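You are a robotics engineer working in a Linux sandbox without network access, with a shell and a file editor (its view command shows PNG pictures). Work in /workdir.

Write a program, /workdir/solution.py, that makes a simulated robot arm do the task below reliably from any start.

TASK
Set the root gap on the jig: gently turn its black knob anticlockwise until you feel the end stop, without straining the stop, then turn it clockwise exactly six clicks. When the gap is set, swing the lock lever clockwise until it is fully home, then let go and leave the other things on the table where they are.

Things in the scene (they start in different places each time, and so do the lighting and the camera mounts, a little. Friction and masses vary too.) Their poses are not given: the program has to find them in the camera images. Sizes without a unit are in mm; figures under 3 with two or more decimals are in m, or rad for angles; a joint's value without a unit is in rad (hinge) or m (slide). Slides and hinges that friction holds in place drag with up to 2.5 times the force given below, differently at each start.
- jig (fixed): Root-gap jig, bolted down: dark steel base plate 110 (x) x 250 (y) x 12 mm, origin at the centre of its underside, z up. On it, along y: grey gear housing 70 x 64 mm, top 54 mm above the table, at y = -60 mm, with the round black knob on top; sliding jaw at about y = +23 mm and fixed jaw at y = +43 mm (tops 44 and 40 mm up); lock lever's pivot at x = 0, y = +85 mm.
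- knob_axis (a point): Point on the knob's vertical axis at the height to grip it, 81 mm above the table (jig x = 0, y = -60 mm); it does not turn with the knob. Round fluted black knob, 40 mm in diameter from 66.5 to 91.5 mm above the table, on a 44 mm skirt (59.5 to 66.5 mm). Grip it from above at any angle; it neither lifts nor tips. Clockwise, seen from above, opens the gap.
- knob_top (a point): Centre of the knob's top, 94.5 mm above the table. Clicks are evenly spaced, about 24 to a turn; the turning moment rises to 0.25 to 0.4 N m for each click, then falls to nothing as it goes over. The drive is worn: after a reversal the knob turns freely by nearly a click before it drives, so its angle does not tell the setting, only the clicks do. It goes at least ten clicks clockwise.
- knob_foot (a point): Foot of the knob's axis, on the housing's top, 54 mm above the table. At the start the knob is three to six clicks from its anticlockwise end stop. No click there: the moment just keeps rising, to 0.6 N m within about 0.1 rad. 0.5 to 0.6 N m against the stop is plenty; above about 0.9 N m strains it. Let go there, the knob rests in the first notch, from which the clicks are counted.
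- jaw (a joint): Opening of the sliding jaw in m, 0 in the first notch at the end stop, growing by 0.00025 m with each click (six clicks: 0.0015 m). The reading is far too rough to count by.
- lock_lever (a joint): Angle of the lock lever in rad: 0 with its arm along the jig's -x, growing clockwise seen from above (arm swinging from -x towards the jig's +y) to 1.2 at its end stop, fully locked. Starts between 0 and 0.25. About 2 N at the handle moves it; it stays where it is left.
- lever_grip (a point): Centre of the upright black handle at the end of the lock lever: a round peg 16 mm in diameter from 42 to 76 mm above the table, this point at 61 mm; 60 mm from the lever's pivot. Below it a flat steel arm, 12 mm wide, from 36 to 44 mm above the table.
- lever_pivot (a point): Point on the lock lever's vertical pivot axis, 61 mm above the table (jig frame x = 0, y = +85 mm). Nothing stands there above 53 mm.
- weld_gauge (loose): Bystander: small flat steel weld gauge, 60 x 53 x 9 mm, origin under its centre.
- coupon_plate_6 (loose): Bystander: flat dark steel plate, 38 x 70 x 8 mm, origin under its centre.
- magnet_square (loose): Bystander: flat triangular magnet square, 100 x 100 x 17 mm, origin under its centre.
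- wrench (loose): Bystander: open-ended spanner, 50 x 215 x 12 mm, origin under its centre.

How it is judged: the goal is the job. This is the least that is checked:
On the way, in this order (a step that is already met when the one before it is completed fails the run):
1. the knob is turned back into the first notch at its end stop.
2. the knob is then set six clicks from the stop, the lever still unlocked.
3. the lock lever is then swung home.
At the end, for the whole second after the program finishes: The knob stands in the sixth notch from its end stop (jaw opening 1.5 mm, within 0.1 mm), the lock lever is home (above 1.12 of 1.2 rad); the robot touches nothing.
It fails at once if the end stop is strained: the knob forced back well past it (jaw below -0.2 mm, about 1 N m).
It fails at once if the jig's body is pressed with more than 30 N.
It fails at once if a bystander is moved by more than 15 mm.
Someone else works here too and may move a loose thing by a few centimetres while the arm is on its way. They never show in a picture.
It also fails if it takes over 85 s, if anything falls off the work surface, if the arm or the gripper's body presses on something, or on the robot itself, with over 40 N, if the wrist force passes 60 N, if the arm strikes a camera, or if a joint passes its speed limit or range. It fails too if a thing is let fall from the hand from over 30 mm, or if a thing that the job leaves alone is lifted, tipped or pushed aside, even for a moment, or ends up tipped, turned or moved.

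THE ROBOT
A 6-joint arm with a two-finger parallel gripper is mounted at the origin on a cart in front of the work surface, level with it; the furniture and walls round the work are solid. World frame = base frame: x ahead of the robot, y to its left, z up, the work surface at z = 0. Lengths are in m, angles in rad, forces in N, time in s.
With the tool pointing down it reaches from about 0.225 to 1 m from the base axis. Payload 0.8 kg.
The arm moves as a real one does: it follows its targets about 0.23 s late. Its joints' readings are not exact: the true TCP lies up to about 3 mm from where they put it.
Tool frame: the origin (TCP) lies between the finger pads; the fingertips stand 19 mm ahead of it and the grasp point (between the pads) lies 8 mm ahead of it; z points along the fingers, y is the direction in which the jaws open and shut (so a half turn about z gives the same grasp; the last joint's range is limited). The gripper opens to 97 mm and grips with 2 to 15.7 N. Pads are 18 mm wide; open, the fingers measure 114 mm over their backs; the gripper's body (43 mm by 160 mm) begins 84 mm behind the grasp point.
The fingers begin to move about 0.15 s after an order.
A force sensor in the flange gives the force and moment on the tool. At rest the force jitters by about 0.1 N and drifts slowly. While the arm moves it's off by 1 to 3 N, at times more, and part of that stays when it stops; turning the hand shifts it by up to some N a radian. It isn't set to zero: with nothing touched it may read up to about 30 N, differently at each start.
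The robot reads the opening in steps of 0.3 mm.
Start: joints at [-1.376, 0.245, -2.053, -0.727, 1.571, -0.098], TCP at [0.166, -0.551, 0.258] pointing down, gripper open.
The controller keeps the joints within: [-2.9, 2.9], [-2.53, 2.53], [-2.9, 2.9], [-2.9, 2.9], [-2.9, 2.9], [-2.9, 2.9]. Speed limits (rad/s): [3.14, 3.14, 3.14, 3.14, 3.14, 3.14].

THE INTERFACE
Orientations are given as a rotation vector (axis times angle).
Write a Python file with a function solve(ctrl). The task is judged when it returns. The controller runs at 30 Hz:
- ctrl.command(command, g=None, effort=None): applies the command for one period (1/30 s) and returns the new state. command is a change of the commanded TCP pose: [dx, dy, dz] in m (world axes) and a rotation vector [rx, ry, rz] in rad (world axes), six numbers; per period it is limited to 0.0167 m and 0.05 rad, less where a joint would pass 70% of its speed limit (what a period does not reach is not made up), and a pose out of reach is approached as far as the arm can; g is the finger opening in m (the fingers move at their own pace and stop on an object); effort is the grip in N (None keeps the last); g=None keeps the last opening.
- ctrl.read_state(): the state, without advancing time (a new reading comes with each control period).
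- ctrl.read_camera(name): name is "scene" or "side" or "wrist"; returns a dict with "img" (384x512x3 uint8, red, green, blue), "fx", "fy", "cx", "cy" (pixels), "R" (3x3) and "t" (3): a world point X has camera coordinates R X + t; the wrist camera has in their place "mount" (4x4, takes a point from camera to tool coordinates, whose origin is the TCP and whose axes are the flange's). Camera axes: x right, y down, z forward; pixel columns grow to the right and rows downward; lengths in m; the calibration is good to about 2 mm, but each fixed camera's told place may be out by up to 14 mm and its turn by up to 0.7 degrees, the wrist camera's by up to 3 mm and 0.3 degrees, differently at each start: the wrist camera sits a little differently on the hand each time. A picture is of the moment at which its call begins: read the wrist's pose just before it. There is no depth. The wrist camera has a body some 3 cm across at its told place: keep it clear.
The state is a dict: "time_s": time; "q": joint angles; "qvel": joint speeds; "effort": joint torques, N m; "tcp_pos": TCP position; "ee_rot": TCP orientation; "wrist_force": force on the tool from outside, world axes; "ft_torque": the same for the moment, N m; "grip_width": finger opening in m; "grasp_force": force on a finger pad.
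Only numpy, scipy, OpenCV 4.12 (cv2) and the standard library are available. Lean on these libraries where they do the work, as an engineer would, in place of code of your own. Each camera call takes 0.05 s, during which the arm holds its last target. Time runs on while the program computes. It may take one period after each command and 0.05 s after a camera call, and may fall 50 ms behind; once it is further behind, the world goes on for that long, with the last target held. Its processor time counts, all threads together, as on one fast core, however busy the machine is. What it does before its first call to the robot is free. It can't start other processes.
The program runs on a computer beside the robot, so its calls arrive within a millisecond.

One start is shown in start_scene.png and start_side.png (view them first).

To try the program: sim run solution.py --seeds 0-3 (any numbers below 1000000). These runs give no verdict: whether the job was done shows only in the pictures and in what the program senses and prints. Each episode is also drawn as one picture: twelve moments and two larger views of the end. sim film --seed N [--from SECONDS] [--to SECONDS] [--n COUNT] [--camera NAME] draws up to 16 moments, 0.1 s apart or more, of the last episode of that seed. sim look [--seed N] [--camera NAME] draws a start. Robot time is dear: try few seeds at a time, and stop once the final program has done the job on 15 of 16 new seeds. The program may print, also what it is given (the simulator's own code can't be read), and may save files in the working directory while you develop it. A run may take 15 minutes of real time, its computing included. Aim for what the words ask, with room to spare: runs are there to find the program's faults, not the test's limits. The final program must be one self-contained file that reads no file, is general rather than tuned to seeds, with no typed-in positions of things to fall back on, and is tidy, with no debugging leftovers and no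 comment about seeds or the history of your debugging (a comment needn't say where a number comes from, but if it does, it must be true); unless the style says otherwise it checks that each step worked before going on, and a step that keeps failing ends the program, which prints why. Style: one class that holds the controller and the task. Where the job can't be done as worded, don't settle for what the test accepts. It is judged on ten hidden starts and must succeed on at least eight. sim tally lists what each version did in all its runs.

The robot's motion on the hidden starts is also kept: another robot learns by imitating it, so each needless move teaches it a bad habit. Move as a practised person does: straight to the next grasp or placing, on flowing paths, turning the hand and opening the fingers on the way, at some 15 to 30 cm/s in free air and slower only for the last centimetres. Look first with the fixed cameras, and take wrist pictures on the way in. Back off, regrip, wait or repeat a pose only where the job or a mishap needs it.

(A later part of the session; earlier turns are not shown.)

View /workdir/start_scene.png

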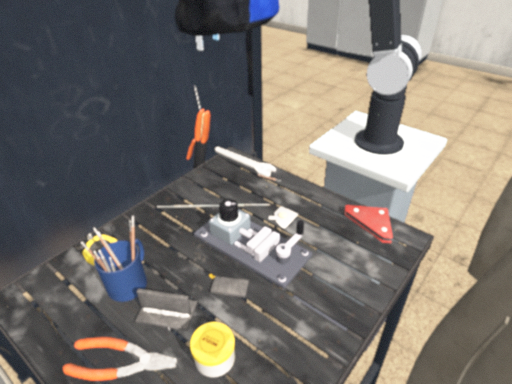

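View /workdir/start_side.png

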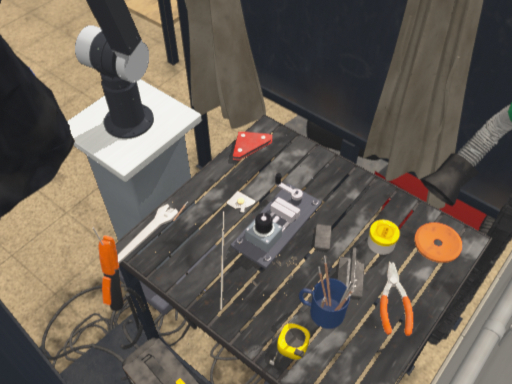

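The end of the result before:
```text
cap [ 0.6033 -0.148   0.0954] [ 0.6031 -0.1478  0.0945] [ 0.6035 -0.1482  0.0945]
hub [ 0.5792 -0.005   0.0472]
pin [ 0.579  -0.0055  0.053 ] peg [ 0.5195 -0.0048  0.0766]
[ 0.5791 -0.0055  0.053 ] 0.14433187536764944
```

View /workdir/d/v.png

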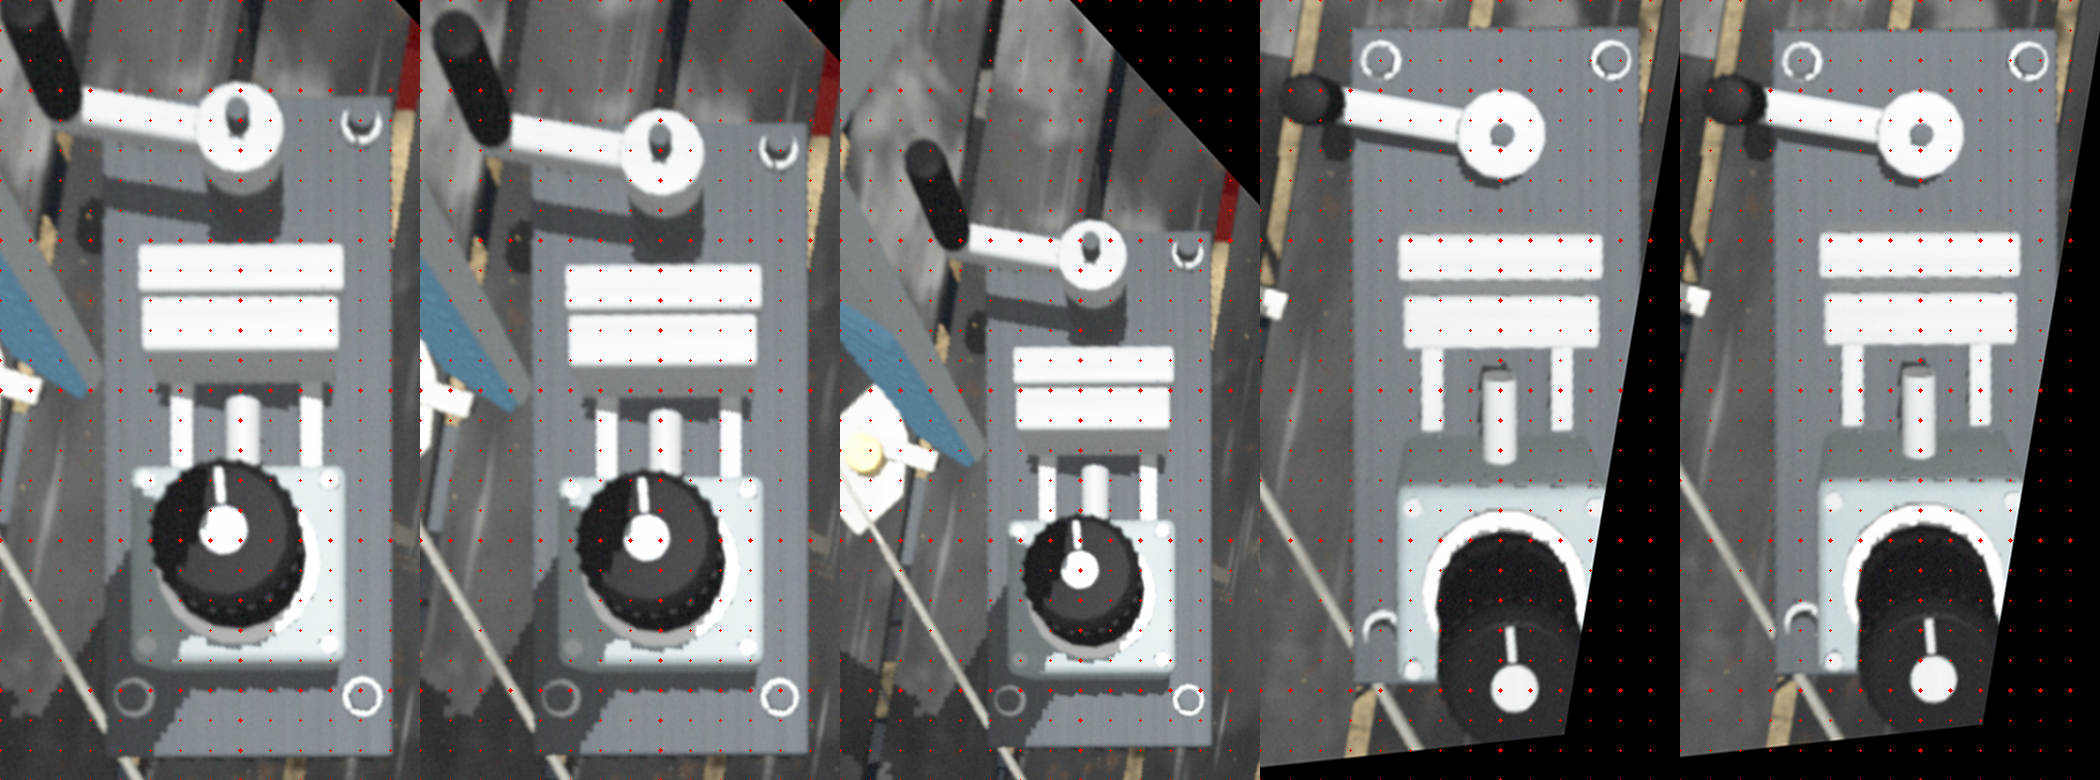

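```bash
cd /workdir; cat > vis.py <<'E'
"""Set the jig's root gap six clicks from the end stop, then lock it."""
import cv2
import numpy as np
from scipy.interpolate import BPoly
from scipy.spatial.transform import Rotation

cv2.setNumThreads(1)

# The jig, in its own frame (m).
KNOB = np.array([0.0, -0.060])
PIVOT = np.array([0.0, 0.085])
KNOB_TOP, KNOB_GRIP_Z, KNOB_DIAMETER = 0.0945, 0.081, 0.040
LEVER_TOP, LEVER_LENGTH, LEVER_TRAVEL = 0.044, 0.060, 1.2
PEG_GRIP_Z, PEG_DIAMETER = 0.063, 0.016
TABLE_SHADE = 70


def turn(angle):
    c, s = np.cos(angle), np.sin(angle)
    return np.array([[c, -s], [s, c]])


def heading(angle):
    return np.array([np.cos(angle), np.sin(angle)])


def disc(centre, diameter):
    return centre + diameter / 2 * heading(np.linspace(0, 2 * np.pi, 24, endpoint=False)).T


def box(centre, size):
    return centre + np.array([[-1, -1], [1, -1], [1, 1], [-1, 1]]) * np.array(size) / 2


# A shape is a list of upright prisms, lowest first: (outline, bottom, top, side shade, top shade).
def lever_shape(angle):
    """The lever about its pivot, its arm at this heading."""
    arm = box([LEVER_LENGTH / 2, 0], [LEVER_LENGTH, 0.012]) @ turn(angle).T
    return [(disc(0, 0.028), 0.012, 0.036, 110, 110),
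            (arm, 0.036, LEVER_TOP, 140, 235),
            (disc(0, 0.028), 0.044, 0.0475, 140, 235),
            (disc(0, 0.008), 0.0475, 0.053, 80, 120),
            (disc(LEVER_LENGTH * heading(angle), PEG_DIAMETER), LEVER_TOP, 0.076, 20, 35)]


def knob_shape():
    """The knob about its axis."""
    return [(disc(0, 0.044), 0.0595, 0.0665, 25, 30),
            (disc(0, KNOB_DIAMETER), 0.0665, 0.0915, 25, 45),
            (disc(0, 0.0125), 0.093, KNOB_TOP, 200, 240)]


def jig_shape(yaw):
    """The whole jig about its origin, the lever still open."""
    parts = [(box(0, [0.110, 0.250]), 0.0, 0.012, 70, 115),
             (box([0, 0.043], [0.068, 0.016]), 0.012, 0.040, 150, 235),
             (box([0, 0.023], [0.065, 0.017]), 0.012, 0.044, 150, 235),
             (box(KNOB, [0.070, 0.064]), 0.012, 0.054, 130, 205),
             (disc(KNOB, 0.054), 0.054, 0.056, 200, 240)]
    parts += [(outline + PIVOT, *rest) for outline, *rest in lever_shape(np.pi - 0.125)]
    parts += [(outline + KNOB, *rest) for outline, *rest in knob_shape()]
    return [(outline @ turn(yaw).T, *rest) for outline, *rest in parts]


class View:
    """One picture with its camera's pose; finds shapes by matching them in a plan view."""

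    def __init__(self, shot, state):
        rot, shift = shot.get("R"), shot.get("t")
        if "mount" in shot:
            hand = Rotation.from_rotvec(state["ee_rot"]).as_matrix()
            rot = (hand @ shot["mount"][:3, :3]).T
            shift = -rot @ (state["tcp_pos"] + hand @ shot["mount"][:3, 3])
        lens = np.array([[shot["fx"], 0, shot["cx"]], [0, shot["fy"], shot["cy"]], [0, 0, 1]])
        self.projection = lens @ np.c_[rot, shift]
        self.eye = -rot.T @ shift
        self.grey = cv2.cvtColor(shot["img"], cv2.COLOR_RGB2GRAY)

    def plan(self, centre, height, half, pixel):
        """The picture laid onto a level plane: 2 * half + 1 pixels square, columns along x."""
        x0, y0 = centre - half * pixel
        plane = np.array([[pixel, 0, x0], [0, pixel, y0], [0, 0, height], [0, 0, 1]])
        return cv2.warpPerspective(self.grey, self.projection @ plane, (2 * half + 1,) * 2,
                                   flags=cv2.INTER_LINEAR | cv2.WARP_INVERSE_MAP,
                                   borderValue=TABLE_SHADE)

    def draw(self, shape, centre, height, half, pixel, ground):
        """How a shape standing at centre would look in that plan view."""
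        image = np.full((2 * half + 1,) * 2, ground, np.uint8)
        foot = self.eye[:2] - centre
        for outline, bottom, top, side_shade, top_shade in shape:
            low, high = (foot + (outline - foot) * (self.eye[2] - height) / (self.eye[2] - z)
                         for z in (bottom, top))
            for points, shade in ((np.vstack([low, high]), side_shade), (high, top_shade)):
                corners = np.round((points / pixel + half) * 16).astype(np.int32)
                cv2.fillConvexPoly(image, cv2.convexHull(corners), shade, cv2.LINE_AA, 4)
        return image

    def find(self, shape_at, angles, guess, reach, height, radius, pixel, ground=TABLE_SHADE):
        """Best (correlation, place, angle) of shape_at(angle) within reach of the guess."""
        half, slack = round(radius / pixel), round(reach / pixel)
        plan = self.plan(guess, height, half + slack, pixel)
        found = []
        for angle in angles:
            template = self.draw(shape_at(angle), guess, height, half, pixel, ground)
            _, score, _, spot = cv2.minMaxLoc(cv2.matchTemplate(plan, template, cv2.TM_CCOEFF_NORMED))
            found.append((score, guess + (np.array(spot) - slack) * pixel, angle))
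        return max(found, key=lambda match: match[0])
E
cat > v.py <<'E'
from u import *
from vis import *
import time
log,pics=pickle.load(open('d/ex0.pkl','rb'))
S=[pickle.load(open(f'd/start{k}.pkl','rb')) for k in range(4)]
for d in S:
    for n in ['scene','side']:
        t=time.time();v=View(d[n],d['s'])
        a=v.find(jig_shape,np.arange(-np.pi,np.pi,np.pi/18),np.array([.6,0]),.4,.045,.14,.005)
        b=v.find(jig_shape,a[2]+np.linspace(-.15,.15,11),a[1],.02,.045,.14,.0025)
        o=v.find(jig_shape,a[2]+np.linspace(.7,5.6,30),np.array([.6,0]),.4,.045,.14,.005)
        print(n,'%.2f'%a[0],a[1],'%.2f'%a[2],'| %.2f'%b[0],b[1],'%.2f'%b[2],'other %.2f'%o[0],'%.3f'%(time.time()-t))
for i,(n,s,c) in enumerate(pics):
    if n!='wrist' or i<6: continue
    v=View(c,s);t=time.time()
    a=v.find(lambda a:knob_shape(),[0],np.array([.61,-.14]),.035,KNOB_TOP,.017,.001)
    b=v.find(lambda a:knob_shape(),[0],a[1],.003,KNOB_TOP,.015,.00025)
    t1=time.time()
    l=v.find(lever_shape,np.pi+np.linspace(-.3,.3,13),np.array([.585,-.0]),.015,LEVER_TOP,.07,.001,100)
    m=v.find(lever_shape,l[2]+np.linspace(-.04,.04,7),l[1],.002,LEVER_TOP,.07,.0005,100)
    print(i,s['tcp_pos'],'%.2f %.2f'%(a[0],b[0]),b[1],'%.2f %.2f'%(l[0],m[0]),m[1],'%.3f'%m[2],'%.3f %.3f'%(t1-t,time.time()-t1))
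E
python3 v.py
```

```text
scene 0.54 [0.85 0.05] 0.70 | 0.55 [0.8525 0.05  ] 0.61 other 0.52 0.155
side 0.49 [ 0.545 -0.115] -0.00 | 0.55 [ 0.5475 -0.1175] 0.06 other 0.49 0.147
scene 0.65 [ 0.575 -0.095] 0.17 | 0.70 [ 0.5775 -0.0925] 0.17 other 0.61 0.147
side 0.57 [ 0.585 -0.08 ] 0.17 | 0.63 [ 0.585  -0.0825] 0.14 other 0.53 0.148
scene 0.62 [ 0.56 -0.09] -0.35 | 0.66 [ 0.5575 -0.0875] -0.32 other 0.52 0.146
side 0.55 [0.94 0.17] -3.14 | 0.55 [0.94   0.1625] -3.17 other 0.53 0.145
scene 0.64 [ 0.585 -0.005] 0.35 | 0.65 [ 0.5875 -0.0025] 0.35 other 0.50 0.146
side 0.59 [ 0.57 -0.01] 0.35 | 0.63 [ 0.5725 -0.0125] 0.35 other 0.52 0.142
6 [ 0.2751 -0.2228  0.2451] 0.00 0.00 [ 0.573 -0.178] 0.05 0.07 [ 0.568 -0.017] 3.418 0.002 0.052
7 [ 0.3743 -0.1885  0.2389] 0.82 0.88 [ 0.6055 -0.1455] 0.50 0.51 [ 0.58  -0.002] 3.118 0.003 0.054
8 [ 0.4695 -0.1761  0.2312] 0.72 0.86 [ 0.604  -0.1465] 0.49 0.49 [ 0.579 -0.003] 3.118 0.003 0.057
9 [ 0.5339 -0.1739  0.223 ] 0.72 0.86 [ 0.6032 -0.147 ] 0.47 0.48 [ 0.5785 -0.003 ] 3.128 0.003 0.057
10 [ 0.547  -0.1734  0.2208] 0.72 0.84 [ 0.6032 -0.147 ] 0.47 0.48 [ 0.5785 -0.0035] 3.115 0.003 0.057
13 [ 0.55   -0.1747  0.2068] 0.68 0.82 [ 0.6035 -0.1473] 0.48 0.48 [ 0.5785 -0.0035] 3.128 0.003 0.055
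14 [ 0.5471 -0.1734  0.1516] 0.70 0.83 [ 0.6032 -0.1478] 0.47 0.48 [ 0.578 -0.004] 3.118 0.003 0.056
15 [ 0.5472 -0.1735  0.141 ] 0.71 0.84 [ 0.603  -0.1478] 0.48 0.48 [ 0.578  -0.0045] 3.118 0.003 0.054
16 [ 0.5471 -0.1734  0.1408] 0.84 0.89 [ 0.6052 -0.15  ] -0.04 -0.02 [ 0.58  -0.017] 3.482 0.003 0.056
17 [ 0.541  -0.1616  0.1369] 0.75 0.88 [ 0.603  -0.1478] 0.47 0.48 [ 0.578  -0.0045] 3.118 0.003 0.055
18 [ 0.5152 -0.0998  0.1453] 0.74 0.88 [ 0.6032 -0.148 ] 0.47 0.48 [ 0.5785 -0.0045] 3.118 0.003 0.054
19 [ 0.487  -0.0356  0.1498] 0.84 0.90 [ 0.6038 -0.1483] 0.47 0.48 [ 0.5785 -0.004 ] 3.128 0.003 0.056
20 [ 0.4801 -0.0206  0.1507] 0.84 0.89 [ 0.6038 -0.148 ] 0.47 0.48 [ 0.579 -0.004] 3.128 0.003 0.056
```

```bash
cd /workdir; python3 - <<'E'
s=open('vis.py').read()
i=s.index('    def draw(')
s=s[:i]+'''    def draw(self, shape, centre, height, half, pixel):
        """How a shape standing at centre would look in that plan view; zero around it."""
        image = np.zeros((2 * half + 1,) * 2, np.uint8)
        foot = self.eye[:2] - centre
        for outline, bottom, top, side_shade, top_shade in shape:
            low, high = (foot + (outline - foot) * (self.eye[2] - height) / (self.eye[2] - z)
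                         for z in (bottom, top))
            for points, shade in ((np.vstack([low, high]), side_shade), (high, top_shade)):
                corners = np.round((points / pixel + half) * 16).astype(np.int32)
                cv2.fillConvexPoly(image, cv2.convexHull(corners), shade, cv2.LINE_8, 4)
        return image

    def find(self, shape_at, angles, guess, reach, height, radius, pixel):
        """Best (correlation, place, angle) of shape_at(angle) within reach of the guess."""
        half, slack = round(radius / pixel), round(reach / pixel)
        plan = self.plan(guess, height, half + slack, pixel)
        found = []
        for angle in angles:
            fine = self.draw(shape_at(angle), guess, height, 3 * half + 1, pixel / 3)
            template = cv2.resize(fine, None, fx=1 / 3, fy=1 / 3, interpolation=cv2.INTER_AREA)
            mask = cv2.erode(fine, np.ones((3, 3)))[1::3, 1::3]
            scores = cv2.matchTemplate(plan, template, cv2.TM_CCOEFF_NORMED, mask=mask)
            scores[~(np.abs(scores) <= 1)] = 0
            _, score, _, spot = cv2.minMaxLoc(scores)
            found.append((score, guess + (np.array(spot) - slack) * pixel, angle))
        return max(found, key=lambda match: match[0])
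'''
s=s.replace('''[(box(0, [0.110, 0.250]), 0.0, 0.012, 70, 115),''','''[(box(0, [0.140, 0.280]), 0.0, 0.0, TABLE_SHADE, TABLE_SHADE),
             (box(0, [0.110, 0.250]), 0.0, 0.012, 70, 115),''')
s=s.replace('''def knob_shape():''','''def lever_on_plate(angle):
    """The lever with a margin of background round it."""
    margin = box([0.026, 0], [0.096, 0.036]) @ turn(angle).T
    return [(margin, LEVER_TOP, LEVER_TOP, 100, 100), (disc(0, 0.040), LEVER_TOP, LEVER_TOP, 100, 100),
            *lever_shape(angle)]


def knob_shape():''')
open('vis.py','w').write(s)
s=open('v.py').read().replace('lever_shape','lever_on_plate').replace(',100)',')').replace('.14,.005','.15,.006')
open('v.py','w').write(s)
E
python3 v.py
```

```text
scene 0.76 [ 0.546 -0.114] -0.00 | 0.83 [ 0.5435 -0.1115] 0.06 other 0.59 0.664
side 0.78 [ 0.546 -0.12 ] -0.00 | 0.83 [ 0.5485 -0.1175] 0.06 other 0.50 0.662
scene 0.80 [ 0.576 -0.096] 0.17 | 0.86 [ 0.5785 -0.0935] 0.17 other 0.57 0.669
side 0.84 [ 0.582 -0.084] 0.17 | 0.87 [ 0.5845 -0.084 ] 0.17 other 0.53 0.638
scene 0.77 [ 0.558 -0.09 ] -0.35 | 0.78 [ 0.558 -0.085] -0.32 other 0.53 0.530
side 0.76 [ 0.564 -0.096] -0.35 | 0.79 [ 0.5665 -0.0985] -0.32 other 0.49 0.556
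scene 0.80 [0.588 0.   ] 0.35 | 0.83 [ 0.5855 -0.0025] 0.35 other 0.55 0.626
side 0.87 [ 0.576 -0.012] 0.35 | 0.88 [ 0.5735 -0.012 ] 0.35 other 0.49 0.642
6 [ 0.2751 -0.2228  0.2451] 0.00 0.00 [ 0.5727 -0.178 ] 0.15 0.18 [ 0.568 -0.017] 3.405 0.011 0.237
7 [ 0.3743 -0.1885  0.2389] 0.87 0.89 [ 0.6055 -0.1455] 0.92 0.92 [ 0.58  -0.002] 3.118 0.011 0.228
8 [ 0.4695 -0.1761  0.2312] 0.88 0.89 [ 0.604  -0.1465] 0.92 0.93 [ 0.579 -0.003] 3.118 0.010 0.225
9 [ 0.5339 -0.1739  0.223 ] 0.84 0.87 [ 0.6032 -0.147 ] 0.92 0.92 [ 0.5785 -0.0035] 3.115 0.010 0.207
10 [ 0.547  -0.1734  0.2208] 0.85 0.85 [ 0.6032 -0.147 ] 0.91 0.91 [ 0.5785 -0.0035] 3.115 0.010 0.213
13 [ 0.55   -0.1747  0.2068] 0.82 0.83 [ 0.6035 -0.147 ] 0.91 0.91 [ 0.5785 -0.0035] 3.115 0.010 0.213
14 [ 0.5471 -0.1734  0.1516] 0.84 0.85 [ 0.603  -0.1475] 0.91 0.91 [ 0.5785 -0.0045] 3.105 0.010 0.213
15 [ 0.5472 -0.1735  0.141 ] 0.85 0.86 [ 0.603  -0.1475] 0.91 0.91 [ 0.5785 -0.0045] 3.105 0.010 0.210
16 [ 0.5471 -0.1734  0.1408] 0.90 0.90 [ 0.6052 -0.15  ] 0.06 0.06 [0.5795 0.01  ] 3.482 0.010 0.215
17 [ 0.541  -0.1616  0.1369] 0.87 0.89 [ 0.603  -0.1478] 0.91 0.91 [ 0.5785 -0.0045] 3.118 0.010 0.219
18 [ 0.5152 -0.0998  0.1453] 0.89 0.90 [ 0.6032 -0.148 ] 0.91 0.92 [ 0.579  -0.0045] 3.118 0.010 0.218
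19 [ 0.487  -0.0356  0.1498] 0.90 0.91 [ 0.6038 -0.1483] 0.89 0.89 [ 0.579  -0.0045] 3.115 0.010 0.212
20 [ 0.4801 -0.0206  0.1507] 0.89 0.90 [ 0.6038 -0.1483] 0.91 0.90 [ 0.579 -0.004] 3.142 0.010 0.212
```

```bash
cd /workdir; cat > exp.py <<'E'


DT = 1 / 30
class Job:
    def __init__(self, ctrl):
        self.ctrl = ctrl
        self.state = ctrl.read_state()
        self.target = np.r_[self.state["tcp_pos"], self.yaw]
    @property
    def yaw(self):
        x = Rotation.from_rotvec(self.state["ee_rot"]).as_matrix()[:, 0]
        return np.arctan2(x[1], x[0])
    def step(self, pose, opening=None, effort=None):
        d = pose - self.target
        self.target = np.array(pose)
        self.state = self.ctrl.command([*d[:3], 0, 0, d[3]], opening, effort)
    def view(self, name):
        s = self.ctrl.read_state()
        return View(self.ctrl.read_camera(name), s)
    def run(self):
        F=[];Y=[]
        for i in range(4): self.step(self.target);F.append(self.state['wrist_force'][:2]);Y.append(self.yaw)
        v=self.view('scene');w=self.view('side')
        a=v.find(jig_shape,np.arange(-np.pi,np.pi,np.pi/16),np.array([.6,0]),.35,.045,.15,.007)
        ms=[x.find(jig_shape,a[2]+np.linspace(-.15,.15,7),a[1],.04,.045,.15,.003) for x in (v,w)]
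        print(a,ms)
        o=np.mean([m[1] for m in ms],0);jy=np.mean([m[2] for m in ms])
        knob=o+turn(jy)@KNOB; gy=-0.4
        pts=np.array([self.target,[.1,-.25,.25,-1.1],[.3,-.17,.25,gy],[*knob,.25,gy],[*knob,.2,gy],[*knob,.0905,gy]])
        b=BPoly(pts[:,None,:],[0,1]);n=130;off=np.zeros(4);want=np.zeros(4)
        for i in range(1,n+1):
            u=i/n;off+=.2*(want-off)
            self.step(b(u*u*(3-2*u))+off,.07)
            if i in(75,90,102):
                x=self.view('wrist')
                a=x.find(lambda a:knob_shape(),[0],knob+want[:2],.035,KNOB_TOP,.017,.001)
                c=x.find(lambda a:knob_shape(),[0],a[1],.002,KNOB_TOP,.015,.00025);print(self.state['tcp_pos'],c,c[1]-knob)
                if c[0]>.7: want[:2]=c[1]-knob
        M=[]
        for i in range(16):
            self.step(self.target)
            if i>9:F.append(self.state['wrist_force'][:2]);Y.append(self.yaw);M.append(self.state['ft_torque'][2])
        A=np.vstack([np.c_[np.eye(2),turn(y)] for y in Y]);co=np.linalg.lstsq(A,np.concatenate(F),rcond=None)[0];print(co)
        m0=np.mean(M)
        def feel(rate,g=0,e=15.7):
            f=self.state['wrist_force'][:2]-np.c_[np.eye(2),turn(self.yaw)]@co
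            self.step(self.target+np.r_[f*.00015,0,rate]*DT,g,e)
            return self.state['ft_torque'][2]-m0
        for i in range(45): feel(0)
        self.view('wrist')
        while self.target[3]<gy+2.2:
            if feel(.15)<-.52:break
        for i in range(15):feel(0)
        y=self.target[3]
        while self.target[3]>y-2.1: feel(-.25)
        for i in range(15):feel(0)
        self.view('wrist')
        for i in range(25):self.step(self.target,.07)
        self.view('wrist')

def solve(ctrl):
    Job(ctrl).run()
E
cat > wrap.py <<'E'


_solve = solve
def solve(ctrl):
    import pickle, zlib
    log, pics = [], []
    class W:
        cmd = np.zeros(6)
        def command(s, c, g=None, effort=None):
            st = ctrl.command(c, g, effort); s.cmd = s.cmd + c
            log.append(dict(st, cmd=s.cmd, g=g)); return st
        def read_state(s): return ctrl.read_state()
        def read_camera(s, n):
            st = ctrl.read_state(); c = ctrl.read_camera(n); pics.append((n, st, c)); return c
    try: _solve(W())
    finally:
        name = '%08x' % zlib.crc32(np.round(pics[0][2]['t'], 6).tobytes())
        print('log', name)
        pickle.dump((log, pics), open(f'/workdir/d/{name}.pkl', 'wb'))
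E
cat > pl.py <<'E'
from u import *
import sys
log,pics=pickle.load(open(f'd/{sys.argv[1]}.pkl','rb'))
g=lambda k:np.array([l[k] for l in log])
t=g('time_s');a,b=(map(float,sys.argv[2:4]) if len(sys.argv)>2 else (0,99));m=(t>a)&(t<b)
yaw=np.array([np.arctan2(*Ro.from_rotvec(r).as_matrix()[[1,0],0]) for r in g('ee_rot')])
cy=g('cmd')[:,5]+yaw[0];cp=g('cmd')[:,:3]+g('tcp_pos')[0];i=np.argmax(m)
S=[('F',g('wrist_force')-g('wrist_force')[i]),('Mz',g('ft_torque')[:,2]-g('ft_torque')[i,2]),('yaw',np.c_[yaw,cy]),('lag',cy-yaw),('pos',np.c_[g('tcp_pos')-g('tcp_pos')[i]]*1e3),('cmdpos',(cp-cp[i])*1e3),('grip',np.c_[np.clip(g('grip_width')*1e3,0,45),g('grasp_force')])]
cv2.imwrite('d/p.png',plot([(n,t[m],y[m]) for n,y in S],1800,240))
E
cat vis.py exp.py wrap.py > dev.py; sim run dev.py --seeds 0
```

```text
seed 0: ran (19.5 s, 0.1 s of it while the program computed)
  peaks (forces smoothed over 0.04 s; joint_speed as a share of its limit): {'wrist_N': 14.3, 'joint_speed': 0.25}
  printed:
    (0.7778739929199219, array([ 0.579, -0.091]), np.float64(0.19634954084936584)) [(0.8591420650482178, array([ 0.579, -0.094]), np.float64(0.14634954084936586)), (0.872185468673706, array([ 0.585, -0.082]), np.float64(0.14634954084936586))]
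    [ 0.43241403 -0.17744051  0.23568907] (0.8953648805618286, array([ 0.60449966, -0.1463586 ]), 0) [0.01375 0.001  ]
    [ 0.54450866 -0.15512186  0.20712392] (0.8533437252044678, array([ 0.60324966, -0.1473586 ]), 0) [0.0125 0.    ]
    [ 0.58910405 -0.14933891  0.17019648] (0.8679741621017456, array([ 0.60324966, -0.1476086 ]), 0) [ 0.0125  -0.00025]
    [ 4.74460781  4.94832852 -5.02714207  2.73162109]
    log 0cce21f3
seed 0 drawn, picture: /workdir/pics/film_6_0.png
1 run
```

```bash
cd /workdir; python3 pl.py 0cce21f3 4.8 30
```

View /workdir/d/p.png

View /workdir/pics/film_6_0.png

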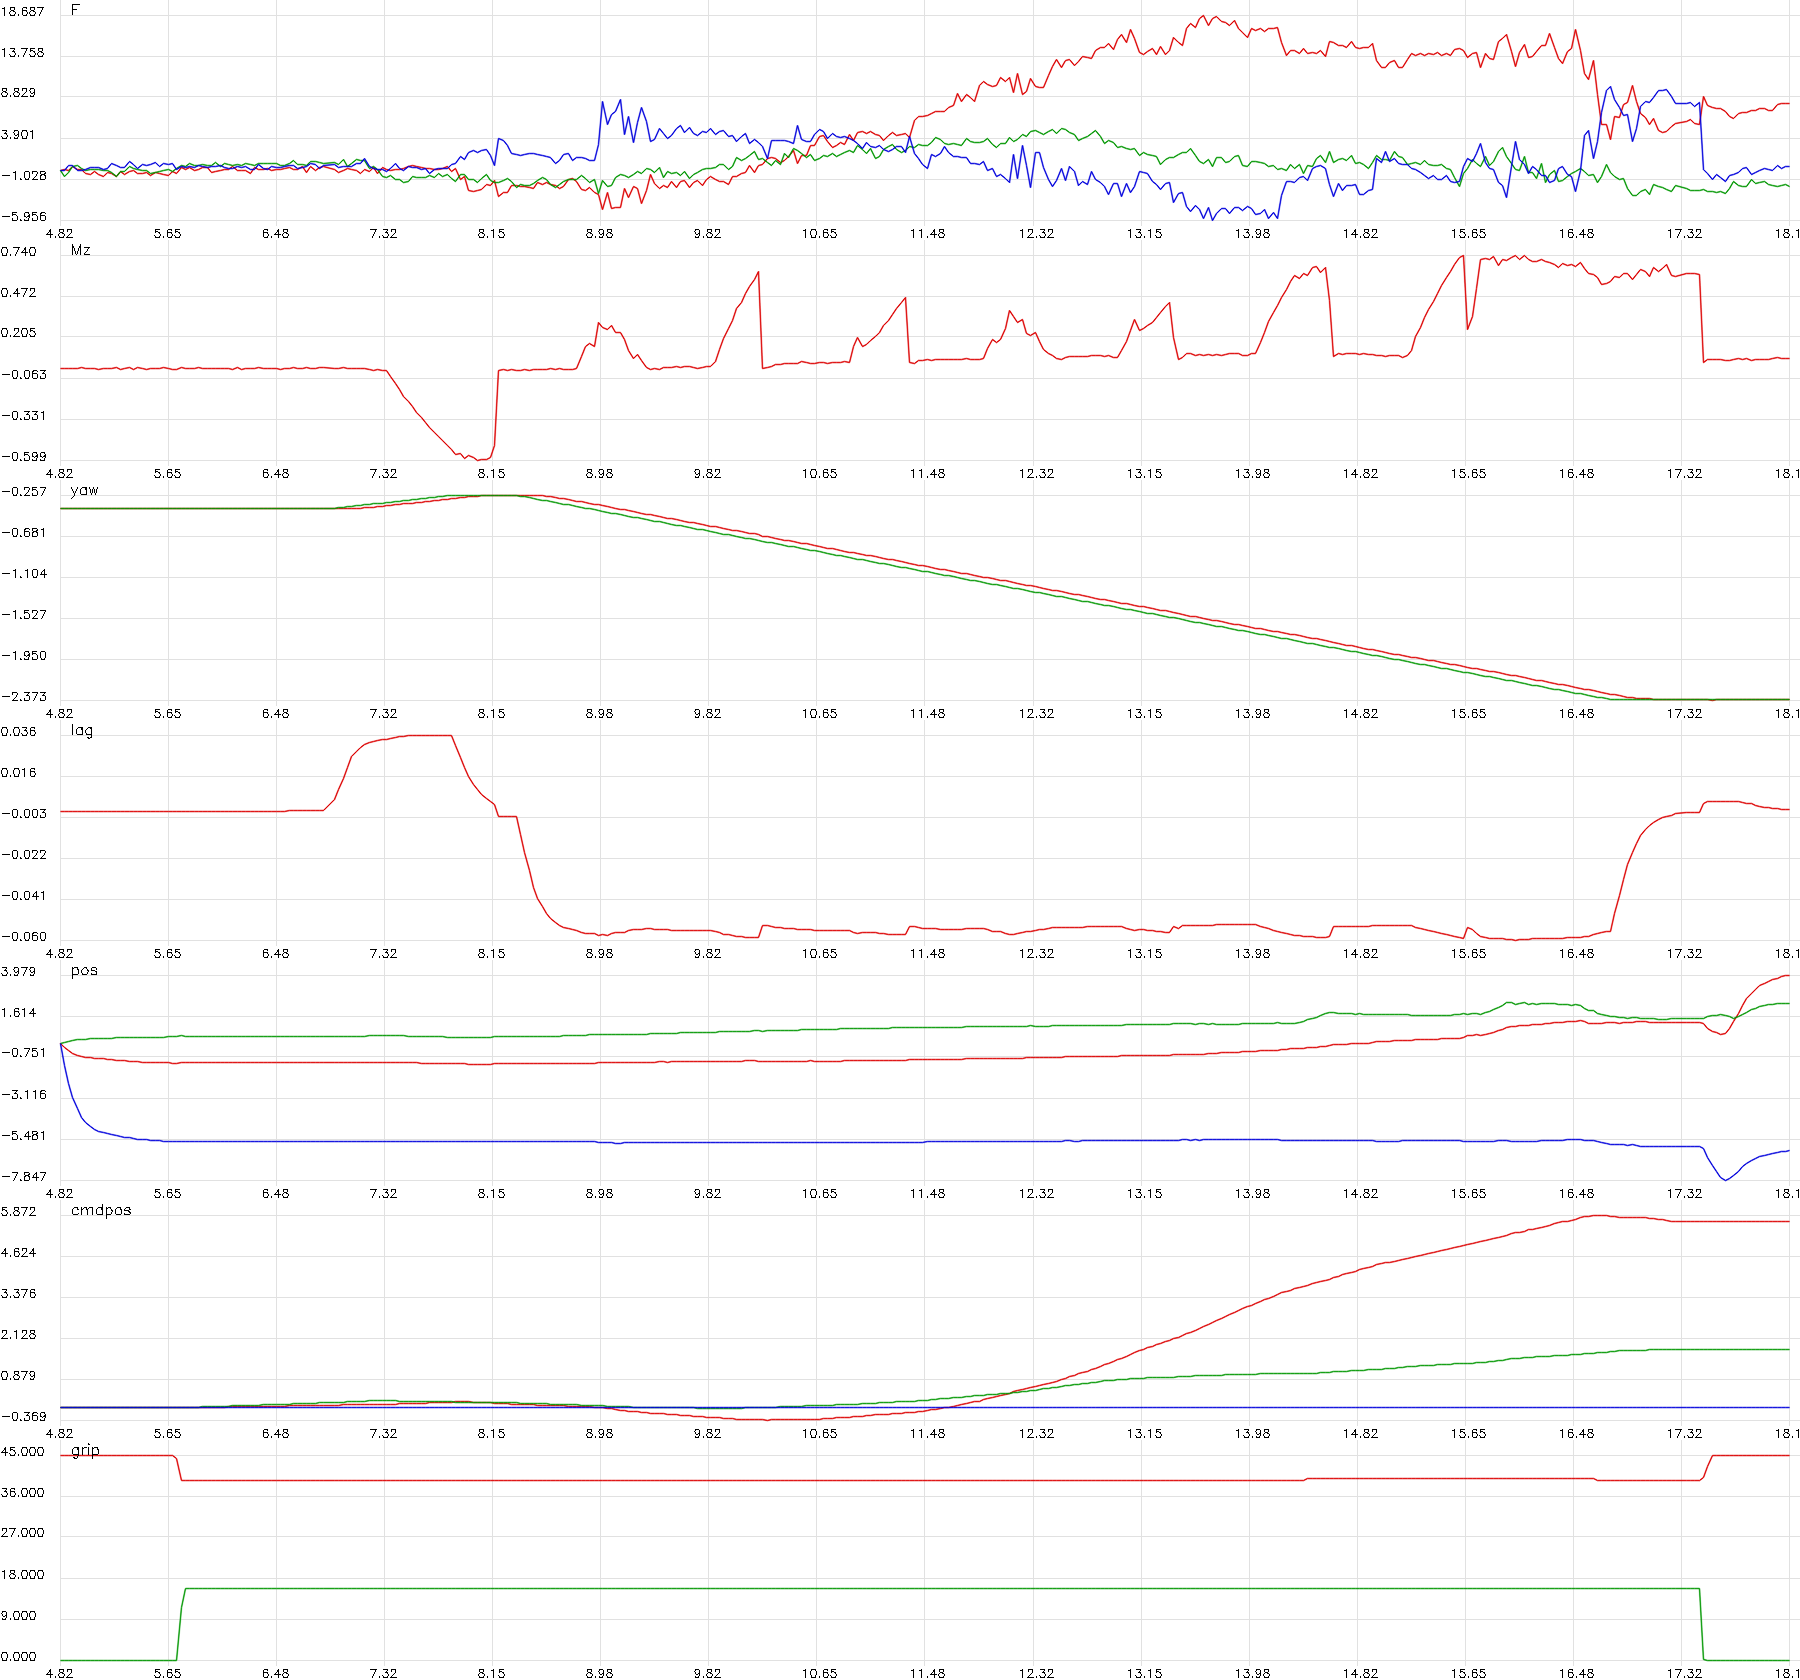

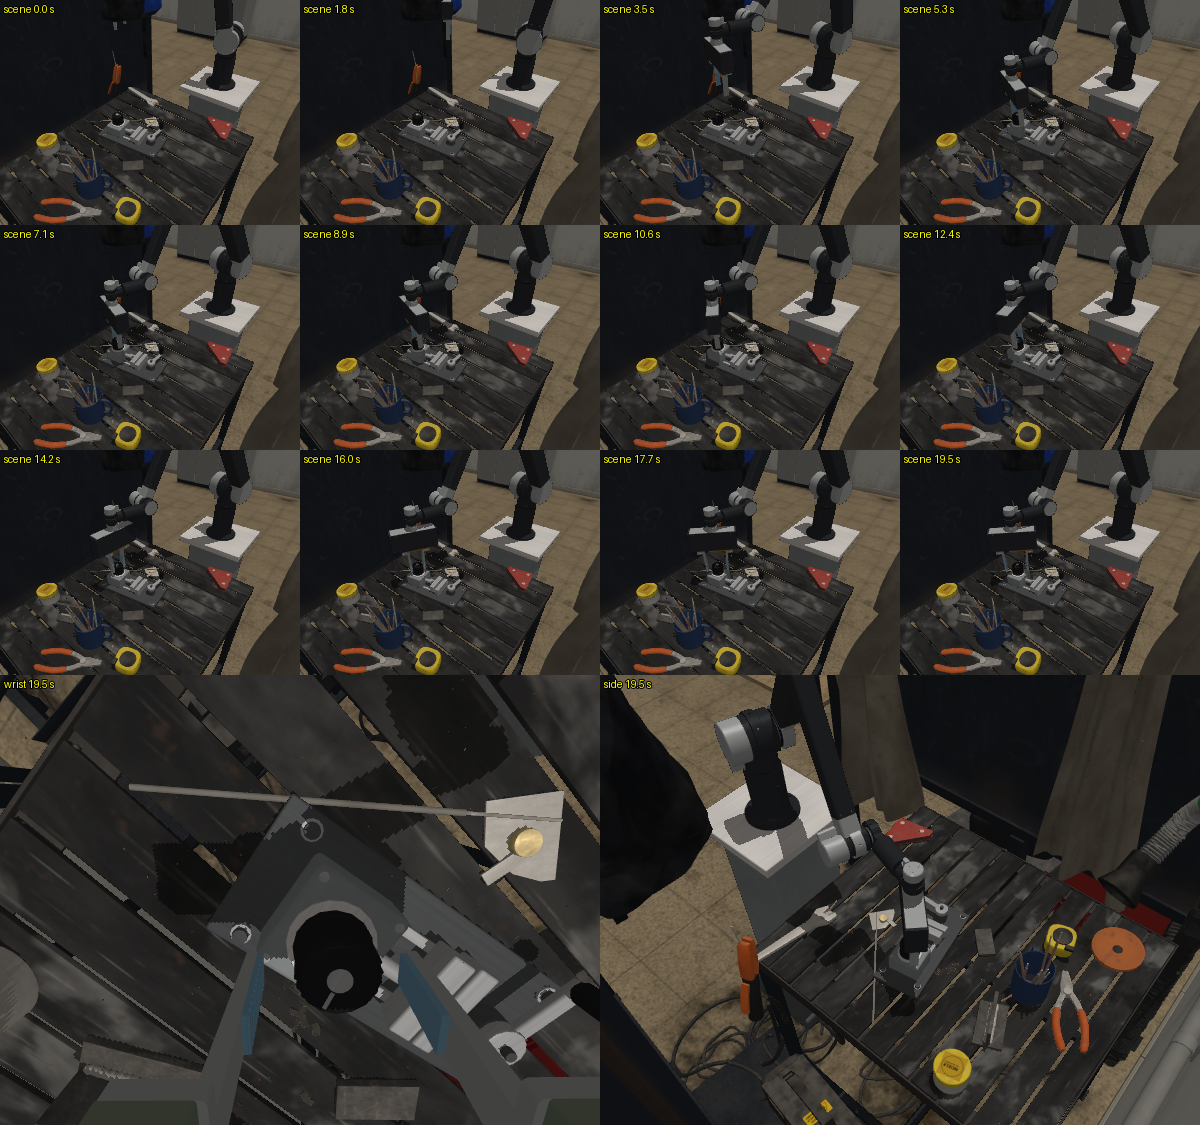

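```bash
cd /workdir; cat > v.py <<'E'
from u import *
import sys
log,pics=pickle.load(open(f'd/0cce21f3.pkl','rb'))
g=lambda k:np.array([l[k] for l in log])
t=g('time_s');m=(t>6.8)&(t<17.8);i=np.argmax(m)
S=[('Mz, eff6',np.c_[g('ft_torque')[:,2]-g('ft_torque')[i,2],g('effort')[:,5]]),('Mxy',g('ft_torque')[:,:2]-g('ft_torque')[i,:2]),('F',g('wrist_force')-g('wrist_force')[i]),('eff',g('effort')[:,:4]-g('effort')[i,:4]),('q',g('q')[:,:4]-g('q')[i,:4]),('qv6',g('qvel')[:,5]),('gf',np.clip(g('grasp_force'),14,20))]
cv2.imwrite('d/p.png',plot([(n,t[m],y[m]) for n,y in S],1800,240))
E
python3 v.py; sim film --seed 0 --from 7 --to 10.4 --n 16 --camera wrist
```

View /workdir/d/p.png

```text
picture: /workdir/pics/part_0_0.png
```

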